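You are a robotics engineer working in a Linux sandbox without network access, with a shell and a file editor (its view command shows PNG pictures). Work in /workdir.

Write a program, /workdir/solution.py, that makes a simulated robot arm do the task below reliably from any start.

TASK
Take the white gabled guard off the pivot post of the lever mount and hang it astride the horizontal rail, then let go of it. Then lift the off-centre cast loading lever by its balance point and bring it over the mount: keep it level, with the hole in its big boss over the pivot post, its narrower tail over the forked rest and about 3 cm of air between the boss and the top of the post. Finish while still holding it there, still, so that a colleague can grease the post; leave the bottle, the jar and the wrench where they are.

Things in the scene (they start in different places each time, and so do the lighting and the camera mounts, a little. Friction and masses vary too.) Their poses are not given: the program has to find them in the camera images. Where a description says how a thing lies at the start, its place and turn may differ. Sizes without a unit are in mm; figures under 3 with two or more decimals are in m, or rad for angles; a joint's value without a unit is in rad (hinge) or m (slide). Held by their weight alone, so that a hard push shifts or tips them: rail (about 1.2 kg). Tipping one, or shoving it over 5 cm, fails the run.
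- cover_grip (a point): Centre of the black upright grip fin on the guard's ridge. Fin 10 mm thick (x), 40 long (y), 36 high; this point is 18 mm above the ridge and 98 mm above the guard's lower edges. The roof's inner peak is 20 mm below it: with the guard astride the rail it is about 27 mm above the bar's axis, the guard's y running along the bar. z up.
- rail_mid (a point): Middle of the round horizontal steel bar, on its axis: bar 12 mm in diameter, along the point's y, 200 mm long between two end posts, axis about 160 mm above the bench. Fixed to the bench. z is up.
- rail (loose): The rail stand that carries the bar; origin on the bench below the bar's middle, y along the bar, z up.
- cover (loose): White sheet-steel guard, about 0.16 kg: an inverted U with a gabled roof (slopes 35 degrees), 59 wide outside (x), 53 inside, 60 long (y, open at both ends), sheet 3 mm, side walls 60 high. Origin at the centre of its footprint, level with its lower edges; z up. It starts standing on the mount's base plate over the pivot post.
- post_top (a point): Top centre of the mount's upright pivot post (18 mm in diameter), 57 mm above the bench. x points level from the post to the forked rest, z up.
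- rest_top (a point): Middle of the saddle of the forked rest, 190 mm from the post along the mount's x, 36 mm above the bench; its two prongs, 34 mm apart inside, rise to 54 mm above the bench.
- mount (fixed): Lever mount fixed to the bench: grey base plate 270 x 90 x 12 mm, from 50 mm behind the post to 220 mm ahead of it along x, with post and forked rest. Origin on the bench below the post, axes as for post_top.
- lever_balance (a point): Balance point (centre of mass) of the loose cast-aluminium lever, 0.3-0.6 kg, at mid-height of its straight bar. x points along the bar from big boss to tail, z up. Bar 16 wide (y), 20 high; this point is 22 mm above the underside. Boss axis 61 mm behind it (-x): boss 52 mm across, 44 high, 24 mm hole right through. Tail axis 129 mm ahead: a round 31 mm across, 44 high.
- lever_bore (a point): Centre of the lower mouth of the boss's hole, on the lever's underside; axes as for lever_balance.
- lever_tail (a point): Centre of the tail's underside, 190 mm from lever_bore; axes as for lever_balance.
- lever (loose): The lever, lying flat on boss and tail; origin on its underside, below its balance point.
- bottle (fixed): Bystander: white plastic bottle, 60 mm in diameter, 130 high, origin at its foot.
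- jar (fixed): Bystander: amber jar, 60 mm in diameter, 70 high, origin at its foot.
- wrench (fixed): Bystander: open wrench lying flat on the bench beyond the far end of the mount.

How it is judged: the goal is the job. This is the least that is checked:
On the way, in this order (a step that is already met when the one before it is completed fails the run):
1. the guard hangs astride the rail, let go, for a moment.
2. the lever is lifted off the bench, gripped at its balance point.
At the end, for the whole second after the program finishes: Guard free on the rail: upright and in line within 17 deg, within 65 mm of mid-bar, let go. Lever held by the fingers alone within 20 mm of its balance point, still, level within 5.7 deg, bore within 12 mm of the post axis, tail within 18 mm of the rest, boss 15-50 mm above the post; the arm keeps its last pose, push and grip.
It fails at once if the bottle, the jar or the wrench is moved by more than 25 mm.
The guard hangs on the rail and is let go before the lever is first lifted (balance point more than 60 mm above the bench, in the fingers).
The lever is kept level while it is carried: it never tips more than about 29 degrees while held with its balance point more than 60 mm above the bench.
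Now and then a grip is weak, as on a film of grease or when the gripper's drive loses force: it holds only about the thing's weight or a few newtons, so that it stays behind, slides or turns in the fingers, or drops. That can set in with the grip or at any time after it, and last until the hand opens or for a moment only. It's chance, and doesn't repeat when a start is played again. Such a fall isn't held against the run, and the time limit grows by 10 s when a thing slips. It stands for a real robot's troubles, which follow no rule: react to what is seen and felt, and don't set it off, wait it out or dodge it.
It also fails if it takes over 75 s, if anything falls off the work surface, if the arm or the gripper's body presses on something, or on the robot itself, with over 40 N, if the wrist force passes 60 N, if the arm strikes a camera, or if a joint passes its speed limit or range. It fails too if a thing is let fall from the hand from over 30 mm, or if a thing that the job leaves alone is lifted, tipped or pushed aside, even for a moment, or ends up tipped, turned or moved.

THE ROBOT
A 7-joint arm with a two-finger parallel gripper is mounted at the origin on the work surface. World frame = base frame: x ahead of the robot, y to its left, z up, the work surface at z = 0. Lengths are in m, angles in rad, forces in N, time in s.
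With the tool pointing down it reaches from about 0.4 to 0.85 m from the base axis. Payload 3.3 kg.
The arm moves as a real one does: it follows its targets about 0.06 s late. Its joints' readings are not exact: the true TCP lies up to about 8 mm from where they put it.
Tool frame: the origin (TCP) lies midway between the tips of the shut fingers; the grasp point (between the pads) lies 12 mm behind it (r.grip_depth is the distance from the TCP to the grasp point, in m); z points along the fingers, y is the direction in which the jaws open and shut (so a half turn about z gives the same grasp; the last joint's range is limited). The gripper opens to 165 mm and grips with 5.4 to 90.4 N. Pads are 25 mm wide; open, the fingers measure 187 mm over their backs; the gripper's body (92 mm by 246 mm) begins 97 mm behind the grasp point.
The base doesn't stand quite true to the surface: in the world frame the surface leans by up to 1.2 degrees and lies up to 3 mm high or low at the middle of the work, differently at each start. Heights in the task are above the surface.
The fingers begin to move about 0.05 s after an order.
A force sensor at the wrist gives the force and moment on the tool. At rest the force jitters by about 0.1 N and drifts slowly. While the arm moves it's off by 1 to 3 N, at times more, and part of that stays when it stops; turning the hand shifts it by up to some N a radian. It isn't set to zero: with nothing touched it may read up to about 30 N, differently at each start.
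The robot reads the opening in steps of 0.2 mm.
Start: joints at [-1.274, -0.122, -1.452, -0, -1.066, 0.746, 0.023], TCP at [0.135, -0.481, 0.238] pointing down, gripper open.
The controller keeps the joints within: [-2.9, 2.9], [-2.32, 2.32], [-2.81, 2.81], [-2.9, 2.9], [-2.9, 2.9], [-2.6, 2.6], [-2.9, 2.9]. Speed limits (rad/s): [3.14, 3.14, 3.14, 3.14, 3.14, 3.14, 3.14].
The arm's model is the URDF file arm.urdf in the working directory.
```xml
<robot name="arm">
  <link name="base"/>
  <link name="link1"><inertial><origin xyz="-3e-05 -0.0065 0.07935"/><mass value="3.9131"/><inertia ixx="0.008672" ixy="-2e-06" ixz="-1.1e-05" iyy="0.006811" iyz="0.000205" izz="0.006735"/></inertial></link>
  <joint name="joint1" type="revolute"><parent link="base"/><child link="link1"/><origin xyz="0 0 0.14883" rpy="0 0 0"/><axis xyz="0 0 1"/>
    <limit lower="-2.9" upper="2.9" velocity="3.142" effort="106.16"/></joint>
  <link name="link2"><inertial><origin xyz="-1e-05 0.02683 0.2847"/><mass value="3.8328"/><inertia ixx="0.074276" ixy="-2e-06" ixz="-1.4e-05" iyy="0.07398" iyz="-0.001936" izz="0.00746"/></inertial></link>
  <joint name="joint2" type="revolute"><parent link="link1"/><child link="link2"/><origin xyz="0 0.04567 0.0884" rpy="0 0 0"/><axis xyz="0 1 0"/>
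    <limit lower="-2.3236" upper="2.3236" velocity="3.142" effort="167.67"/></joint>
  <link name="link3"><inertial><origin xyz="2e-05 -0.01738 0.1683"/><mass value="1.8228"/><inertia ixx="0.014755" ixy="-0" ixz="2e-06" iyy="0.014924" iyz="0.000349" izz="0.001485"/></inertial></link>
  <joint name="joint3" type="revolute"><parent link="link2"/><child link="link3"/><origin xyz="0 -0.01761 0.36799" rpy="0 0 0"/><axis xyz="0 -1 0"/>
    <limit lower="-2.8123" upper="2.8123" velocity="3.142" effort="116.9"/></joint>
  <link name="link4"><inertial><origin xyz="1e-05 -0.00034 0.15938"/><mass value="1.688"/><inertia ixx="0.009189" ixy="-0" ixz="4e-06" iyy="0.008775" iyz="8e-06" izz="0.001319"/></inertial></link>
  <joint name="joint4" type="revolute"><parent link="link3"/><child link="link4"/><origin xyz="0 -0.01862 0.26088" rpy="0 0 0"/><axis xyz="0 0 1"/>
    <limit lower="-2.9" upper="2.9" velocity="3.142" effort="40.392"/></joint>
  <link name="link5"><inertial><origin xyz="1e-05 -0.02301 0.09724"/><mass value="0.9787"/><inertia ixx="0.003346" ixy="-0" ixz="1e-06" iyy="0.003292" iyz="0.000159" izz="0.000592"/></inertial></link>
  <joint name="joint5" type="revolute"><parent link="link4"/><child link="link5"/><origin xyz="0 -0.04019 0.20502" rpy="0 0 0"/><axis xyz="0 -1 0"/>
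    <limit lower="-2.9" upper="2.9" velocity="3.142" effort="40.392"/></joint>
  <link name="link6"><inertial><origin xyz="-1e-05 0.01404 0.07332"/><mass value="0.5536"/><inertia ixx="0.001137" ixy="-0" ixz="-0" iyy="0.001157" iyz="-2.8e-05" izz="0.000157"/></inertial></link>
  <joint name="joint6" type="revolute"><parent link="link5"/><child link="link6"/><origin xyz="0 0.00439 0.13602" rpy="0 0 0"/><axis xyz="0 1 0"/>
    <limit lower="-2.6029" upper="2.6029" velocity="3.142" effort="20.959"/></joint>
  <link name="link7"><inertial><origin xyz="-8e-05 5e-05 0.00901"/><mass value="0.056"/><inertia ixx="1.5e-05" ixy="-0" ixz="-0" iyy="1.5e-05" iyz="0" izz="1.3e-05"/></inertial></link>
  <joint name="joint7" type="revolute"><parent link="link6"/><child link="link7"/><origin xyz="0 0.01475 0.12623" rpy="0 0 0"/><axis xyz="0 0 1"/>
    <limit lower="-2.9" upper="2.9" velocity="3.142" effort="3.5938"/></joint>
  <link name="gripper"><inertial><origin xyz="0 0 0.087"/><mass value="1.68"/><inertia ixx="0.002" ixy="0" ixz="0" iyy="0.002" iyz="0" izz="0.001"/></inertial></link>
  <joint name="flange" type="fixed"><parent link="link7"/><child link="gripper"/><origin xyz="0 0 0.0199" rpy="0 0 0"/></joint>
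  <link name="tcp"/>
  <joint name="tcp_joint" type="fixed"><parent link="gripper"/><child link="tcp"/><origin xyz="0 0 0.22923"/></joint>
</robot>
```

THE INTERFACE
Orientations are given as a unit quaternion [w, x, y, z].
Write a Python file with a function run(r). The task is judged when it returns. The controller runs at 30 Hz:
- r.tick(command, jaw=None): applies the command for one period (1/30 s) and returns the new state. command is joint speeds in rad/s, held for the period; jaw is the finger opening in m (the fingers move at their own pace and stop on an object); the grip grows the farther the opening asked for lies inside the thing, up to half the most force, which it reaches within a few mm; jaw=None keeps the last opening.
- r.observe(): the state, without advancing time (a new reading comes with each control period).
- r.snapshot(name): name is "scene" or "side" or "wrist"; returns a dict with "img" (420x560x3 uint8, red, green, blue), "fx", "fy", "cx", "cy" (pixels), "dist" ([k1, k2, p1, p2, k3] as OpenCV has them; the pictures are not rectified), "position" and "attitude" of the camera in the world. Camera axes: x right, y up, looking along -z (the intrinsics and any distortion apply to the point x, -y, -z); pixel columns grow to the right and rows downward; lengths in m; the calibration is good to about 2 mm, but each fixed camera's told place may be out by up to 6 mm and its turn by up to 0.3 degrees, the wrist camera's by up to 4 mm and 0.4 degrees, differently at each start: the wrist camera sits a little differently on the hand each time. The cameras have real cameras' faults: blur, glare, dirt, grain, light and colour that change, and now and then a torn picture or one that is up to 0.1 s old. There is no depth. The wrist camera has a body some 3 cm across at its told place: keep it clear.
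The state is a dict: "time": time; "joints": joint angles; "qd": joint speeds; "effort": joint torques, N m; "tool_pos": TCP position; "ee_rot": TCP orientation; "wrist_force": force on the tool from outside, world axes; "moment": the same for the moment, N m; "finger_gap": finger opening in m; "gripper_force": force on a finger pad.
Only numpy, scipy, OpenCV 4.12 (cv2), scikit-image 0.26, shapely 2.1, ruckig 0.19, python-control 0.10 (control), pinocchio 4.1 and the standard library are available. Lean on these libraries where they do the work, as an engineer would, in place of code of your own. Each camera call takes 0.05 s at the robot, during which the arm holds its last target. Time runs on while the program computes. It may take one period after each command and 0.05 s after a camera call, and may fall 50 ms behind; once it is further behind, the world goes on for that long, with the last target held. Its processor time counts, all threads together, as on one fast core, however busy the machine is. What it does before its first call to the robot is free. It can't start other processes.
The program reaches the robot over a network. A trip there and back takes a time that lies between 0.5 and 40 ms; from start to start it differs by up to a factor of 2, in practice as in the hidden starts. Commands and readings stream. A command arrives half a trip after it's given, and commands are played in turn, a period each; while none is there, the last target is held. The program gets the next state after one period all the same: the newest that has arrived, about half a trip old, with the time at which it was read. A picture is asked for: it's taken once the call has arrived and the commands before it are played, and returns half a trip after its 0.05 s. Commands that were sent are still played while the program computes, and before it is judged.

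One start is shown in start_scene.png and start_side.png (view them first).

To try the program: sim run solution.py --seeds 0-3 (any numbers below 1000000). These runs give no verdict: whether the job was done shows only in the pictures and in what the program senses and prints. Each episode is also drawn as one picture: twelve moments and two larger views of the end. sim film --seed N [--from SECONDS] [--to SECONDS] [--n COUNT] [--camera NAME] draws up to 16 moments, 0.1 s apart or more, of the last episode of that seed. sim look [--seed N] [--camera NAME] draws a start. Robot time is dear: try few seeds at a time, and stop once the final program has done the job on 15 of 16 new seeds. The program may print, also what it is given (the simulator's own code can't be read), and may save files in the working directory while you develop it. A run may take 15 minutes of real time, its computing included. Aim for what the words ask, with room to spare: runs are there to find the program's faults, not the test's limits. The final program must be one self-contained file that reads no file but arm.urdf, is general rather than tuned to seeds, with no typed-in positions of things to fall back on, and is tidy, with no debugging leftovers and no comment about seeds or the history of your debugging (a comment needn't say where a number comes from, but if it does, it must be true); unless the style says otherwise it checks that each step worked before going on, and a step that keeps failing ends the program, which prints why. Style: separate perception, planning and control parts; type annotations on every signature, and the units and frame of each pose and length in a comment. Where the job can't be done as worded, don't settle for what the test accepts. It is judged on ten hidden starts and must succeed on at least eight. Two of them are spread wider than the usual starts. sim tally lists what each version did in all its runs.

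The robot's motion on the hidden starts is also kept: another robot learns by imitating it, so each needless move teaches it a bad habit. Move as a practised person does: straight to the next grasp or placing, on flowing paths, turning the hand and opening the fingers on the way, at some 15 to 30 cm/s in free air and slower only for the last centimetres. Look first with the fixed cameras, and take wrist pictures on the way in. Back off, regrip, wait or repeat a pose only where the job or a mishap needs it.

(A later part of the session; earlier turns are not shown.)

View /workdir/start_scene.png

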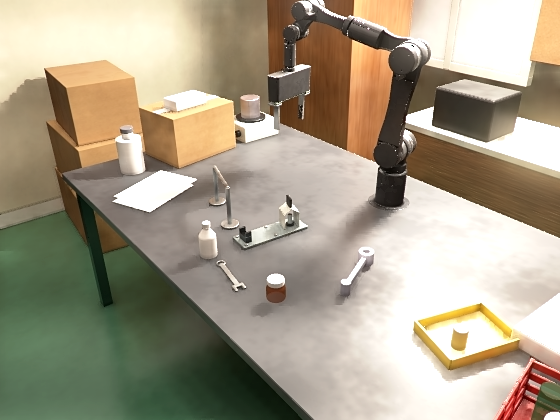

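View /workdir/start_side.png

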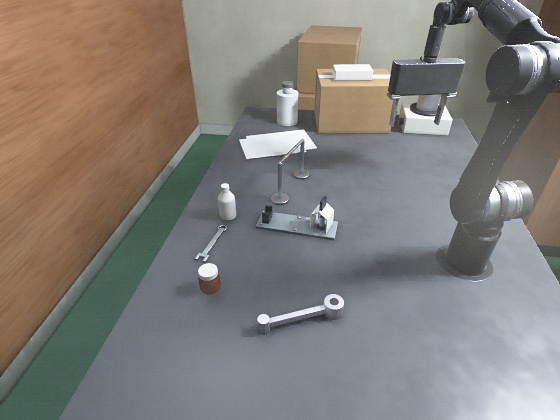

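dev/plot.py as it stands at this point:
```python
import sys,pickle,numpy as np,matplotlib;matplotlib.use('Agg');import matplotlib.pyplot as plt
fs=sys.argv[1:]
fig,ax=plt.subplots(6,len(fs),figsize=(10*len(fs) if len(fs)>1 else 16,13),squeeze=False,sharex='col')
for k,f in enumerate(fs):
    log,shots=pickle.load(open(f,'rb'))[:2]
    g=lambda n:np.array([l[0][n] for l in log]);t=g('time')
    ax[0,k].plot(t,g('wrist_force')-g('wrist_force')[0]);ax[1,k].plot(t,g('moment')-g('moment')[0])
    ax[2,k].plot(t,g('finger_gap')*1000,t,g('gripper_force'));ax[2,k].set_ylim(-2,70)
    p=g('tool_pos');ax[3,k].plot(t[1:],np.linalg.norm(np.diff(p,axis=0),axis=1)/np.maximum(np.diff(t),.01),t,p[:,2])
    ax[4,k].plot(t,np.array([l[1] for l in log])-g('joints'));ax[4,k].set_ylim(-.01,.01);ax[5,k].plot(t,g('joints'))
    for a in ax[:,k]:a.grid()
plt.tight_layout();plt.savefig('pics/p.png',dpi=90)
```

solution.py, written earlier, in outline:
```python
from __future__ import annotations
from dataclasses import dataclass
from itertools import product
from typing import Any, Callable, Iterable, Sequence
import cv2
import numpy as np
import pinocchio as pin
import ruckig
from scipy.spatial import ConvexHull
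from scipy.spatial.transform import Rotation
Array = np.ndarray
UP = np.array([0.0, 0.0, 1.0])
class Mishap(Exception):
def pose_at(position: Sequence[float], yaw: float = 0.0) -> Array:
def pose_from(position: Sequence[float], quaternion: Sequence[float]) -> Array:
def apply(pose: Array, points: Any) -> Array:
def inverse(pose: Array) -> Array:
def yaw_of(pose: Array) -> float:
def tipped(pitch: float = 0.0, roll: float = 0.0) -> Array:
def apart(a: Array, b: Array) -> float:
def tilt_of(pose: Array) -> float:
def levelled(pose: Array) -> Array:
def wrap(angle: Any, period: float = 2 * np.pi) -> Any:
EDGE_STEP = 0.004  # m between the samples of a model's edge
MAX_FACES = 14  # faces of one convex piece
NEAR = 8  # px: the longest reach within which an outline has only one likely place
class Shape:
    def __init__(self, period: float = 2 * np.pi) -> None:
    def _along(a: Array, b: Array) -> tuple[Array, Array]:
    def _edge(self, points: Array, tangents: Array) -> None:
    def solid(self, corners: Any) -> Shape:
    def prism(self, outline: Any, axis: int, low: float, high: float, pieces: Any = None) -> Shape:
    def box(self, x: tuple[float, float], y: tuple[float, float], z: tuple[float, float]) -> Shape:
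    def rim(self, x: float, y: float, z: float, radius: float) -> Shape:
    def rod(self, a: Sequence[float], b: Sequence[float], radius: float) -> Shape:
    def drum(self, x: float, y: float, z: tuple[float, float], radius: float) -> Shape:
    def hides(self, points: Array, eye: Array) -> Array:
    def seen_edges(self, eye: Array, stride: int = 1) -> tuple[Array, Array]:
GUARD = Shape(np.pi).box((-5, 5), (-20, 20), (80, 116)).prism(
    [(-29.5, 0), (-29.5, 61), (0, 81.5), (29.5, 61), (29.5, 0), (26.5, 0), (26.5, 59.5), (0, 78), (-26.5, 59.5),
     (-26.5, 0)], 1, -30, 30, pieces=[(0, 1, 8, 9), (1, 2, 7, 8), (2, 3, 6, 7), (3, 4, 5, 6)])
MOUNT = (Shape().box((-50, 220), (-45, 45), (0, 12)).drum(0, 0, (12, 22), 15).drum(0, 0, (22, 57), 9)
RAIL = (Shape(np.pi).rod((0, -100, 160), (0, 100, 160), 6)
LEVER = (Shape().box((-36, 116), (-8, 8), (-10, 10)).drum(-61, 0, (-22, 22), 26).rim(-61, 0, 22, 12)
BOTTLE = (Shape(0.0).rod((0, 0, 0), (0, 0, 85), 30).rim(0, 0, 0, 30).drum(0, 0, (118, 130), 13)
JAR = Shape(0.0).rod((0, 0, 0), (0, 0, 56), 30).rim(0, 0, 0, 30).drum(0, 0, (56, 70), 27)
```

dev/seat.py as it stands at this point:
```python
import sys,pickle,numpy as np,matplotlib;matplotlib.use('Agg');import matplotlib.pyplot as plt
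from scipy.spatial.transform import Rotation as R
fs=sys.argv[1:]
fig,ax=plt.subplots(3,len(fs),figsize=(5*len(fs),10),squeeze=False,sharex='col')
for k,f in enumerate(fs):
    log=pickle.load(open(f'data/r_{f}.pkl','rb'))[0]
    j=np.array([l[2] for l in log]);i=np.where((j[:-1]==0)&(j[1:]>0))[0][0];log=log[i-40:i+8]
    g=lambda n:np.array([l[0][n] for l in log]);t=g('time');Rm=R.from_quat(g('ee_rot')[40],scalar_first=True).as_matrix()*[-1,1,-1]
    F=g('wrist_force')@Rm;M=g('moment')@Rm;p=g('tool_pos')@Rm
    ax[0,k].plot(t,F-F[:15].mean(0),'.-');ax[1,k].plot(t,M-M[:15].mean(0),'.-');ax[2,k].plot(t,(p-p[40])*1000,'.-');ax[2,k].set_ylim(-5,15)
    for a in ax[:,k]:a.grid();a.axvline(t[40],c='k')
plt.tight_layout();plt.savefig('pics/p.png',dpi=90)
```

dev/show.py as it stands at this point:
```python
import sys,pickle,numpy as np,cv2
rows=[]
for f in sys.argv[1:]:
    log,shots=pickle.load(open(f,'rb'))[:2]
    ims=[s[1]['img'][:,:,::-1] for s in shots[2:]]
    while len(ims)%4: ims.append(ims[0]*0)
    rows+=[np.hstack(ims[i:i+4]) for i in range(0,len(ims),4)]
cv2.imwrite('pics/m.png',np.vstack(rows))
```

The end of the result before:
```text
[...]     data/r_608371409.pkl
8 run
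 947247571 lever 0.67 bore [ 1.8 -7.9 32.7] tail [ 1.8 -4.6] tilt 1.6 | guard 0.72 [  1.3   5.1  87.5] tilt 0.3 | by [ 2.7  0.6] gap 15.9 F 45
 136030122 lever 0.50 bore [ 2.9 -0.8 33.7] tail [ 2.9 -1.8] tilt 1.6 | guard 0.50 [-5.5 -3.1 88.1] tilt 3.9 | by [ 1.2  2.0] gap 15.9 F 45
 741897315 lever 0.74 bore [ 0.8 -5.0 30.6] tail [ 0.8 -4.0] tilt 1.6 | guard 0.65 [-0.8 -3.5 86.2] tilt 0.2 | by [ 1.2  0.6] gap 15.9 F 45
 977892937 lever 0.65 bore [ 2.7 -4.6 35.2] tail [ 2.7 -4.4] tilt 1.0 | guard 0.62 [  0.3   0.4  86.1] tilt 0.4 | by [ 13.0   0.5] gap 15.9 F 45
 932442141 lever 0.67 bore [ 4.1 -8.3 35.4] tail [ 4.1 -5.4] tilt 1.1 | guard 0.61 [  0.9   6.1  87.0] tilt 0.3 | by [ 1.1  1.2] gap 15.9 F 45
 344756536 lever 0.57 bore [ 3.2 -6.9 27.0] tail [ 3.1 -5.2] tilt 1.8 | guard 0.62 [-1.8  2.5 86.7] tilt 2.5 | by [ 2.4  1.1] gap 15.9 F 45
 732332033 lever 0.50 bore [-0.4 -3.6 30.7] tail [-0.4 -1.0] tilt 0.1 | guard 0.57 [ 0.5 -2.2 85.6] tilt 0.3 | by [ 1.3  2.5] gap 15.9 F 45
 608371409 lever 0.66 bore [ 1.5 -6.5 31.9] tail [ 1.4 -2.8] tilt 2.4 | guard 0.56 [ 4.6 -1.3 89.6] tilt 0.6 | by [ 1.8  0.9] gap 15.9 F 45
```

```bash
cd /workdir; cat > dev/t8.py <<'E'
import sys,pickle;sys.path[:0]=['.','dev']
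from solution import *
import solution as P,viz
np.set_printoptions(precision=1,suppress=True,linewidth=200,floatmode='fixed',sign=' ')
ims=[]
for f in sys.argv[1:]:
    log,shots,fits=pickle.load(open(f'data/r_{f}.pkl','rb'))
    m=[x for x in fits if x[0]=='MOUNT' and x[5]==KNOWN][-1];l=max([x for x in fits if x[5]==SLIPPED and x[1][0][0]==m[1][0][0]],key=lambda x:x[4])
    v=View(shots[m[1][0][0]][1],.3,[WRIST_BLIND]);v.img=shots[m[1][0][0]][1]['img'];w=fit(Body(LEVER,l[2]),[v],GRIPPED,[],12)
    def rel(p): o=inverse(m[3])@p;return np.r_[(apply(o,(-.061,0,-.022))-(0,0,.057)),(apply(o,(.129,0,-.022))-(.19,0,0))[:2]]*1e3
    print(f,'believed',rel(l[2]),'wrist',rel(w.pose),'joint',rel(l[3]),'mount tilt',np.degrees(cv2.Rodrigues(m[3][:3,:3])[0].ravel()))
    if len(ims)<8:
        for i,c in l[1][1:]:
            u=View(shots[i][1],1);u.img=shots[i][1]['img'];u.centre=c;x,y=u.project(apply(m[3],(.085,0,.05)));ims.append(cv2.resize(viz.draw(P,u,[Body(MOUNT,m[3]),Body(LEVER,l[3])],5,(x-55,x+55,y-42,y+42)),(550,420)))
cv2.imwrite('pics/m.png',np.vstack([np.hstack(ims[i:i+4]) for i in range(0,len(ims),4)]))
E
python3 dev/t8.py 947247571 932442141 344756536 608371409 741897315 977892937 136030122 732332033; sed -i 's/pickle.load(open(f,.rb.))\[:2\]/pickle.load(open(f,"rb"))[:2]/' dev/plot.py; python3 dev/plot.py data/r_977892937.pkl
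```

View /workdir/pics/m.png

View /workdir/pics/p.png

View /workdir/pics/e.png

```text
947247571 believed [ 2.9 -1.7 34.7  2.9 -2.6] wrist [ 3.7 -2.4 31.6  3.7 -4.9] joint [ 2.9 -3.0 35.5  2.8 -4.7] mount tilt [-0.8 -0.3  0.5]
932442141 believed [ 1.8 -0.2 33.2  1.8 -0.9] wrist [ 3.4 -2.8 29.7  3.4 -2.9] joint [ 2.7 -2.8 36.9  2.7 -3.4] mount tilt [ 1.0 -0.4  0.3]
344756536 believed [ 1.1 -1.5 33.6  1.1 -0.9] wrist [ 1.3 -3.2 32.7  1.2 -1.8] joint [ 2.1 -2.6 29.2  1.9 -1.9] mount tilt [-0.2  0.9 -4.1]
608371409 believed [ 1.8 -2.0 32.0  1.8 -2.4] wrist [ 2.9 -2.6 26.0  2.9 -2.6] joint [ 1.6 -3.2 31.5  1.5 -2.9] mount tilt [ 0.4 -0.4 -5.5]
741897315 believed [ 0.3 -0.4 31.7  0.3  0.6] wrist [ 0.5 -0.4 31.2  0.5  0.3] joint [ 0.4 -0.6 31.6  0.4  0.1] mount tilt [-0.7  0.7  4.8]
977892937 believed [ 0.5 -0.4 33.1  0.5  0.0] wrist [ 3.0 -0.0 34.5  2.9  1.0] joint [ 2.3 -0.0 36.8  2.3  0.7] mount tilt [ -0.8   0.0 -12.2]
136030122 believed [-0.3 -0.7 30.2 -0.3 -0.4] wrist [  0.7   0.7  27.2   0.6   1.0] joint [ 0.6 -0.1 30.9  0.6  0.6] mount tilt [ -0.7   1.2 -12.8]
732332033 believed [  0.3   0.6  32.5   0.3   1.5] wrist [  1.3   3.2  31.7   1.3   3.3] joint [  0.7   2.6  34.5   0.7   3.2] mount tilt [-0.7  0.4  6.2]
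```

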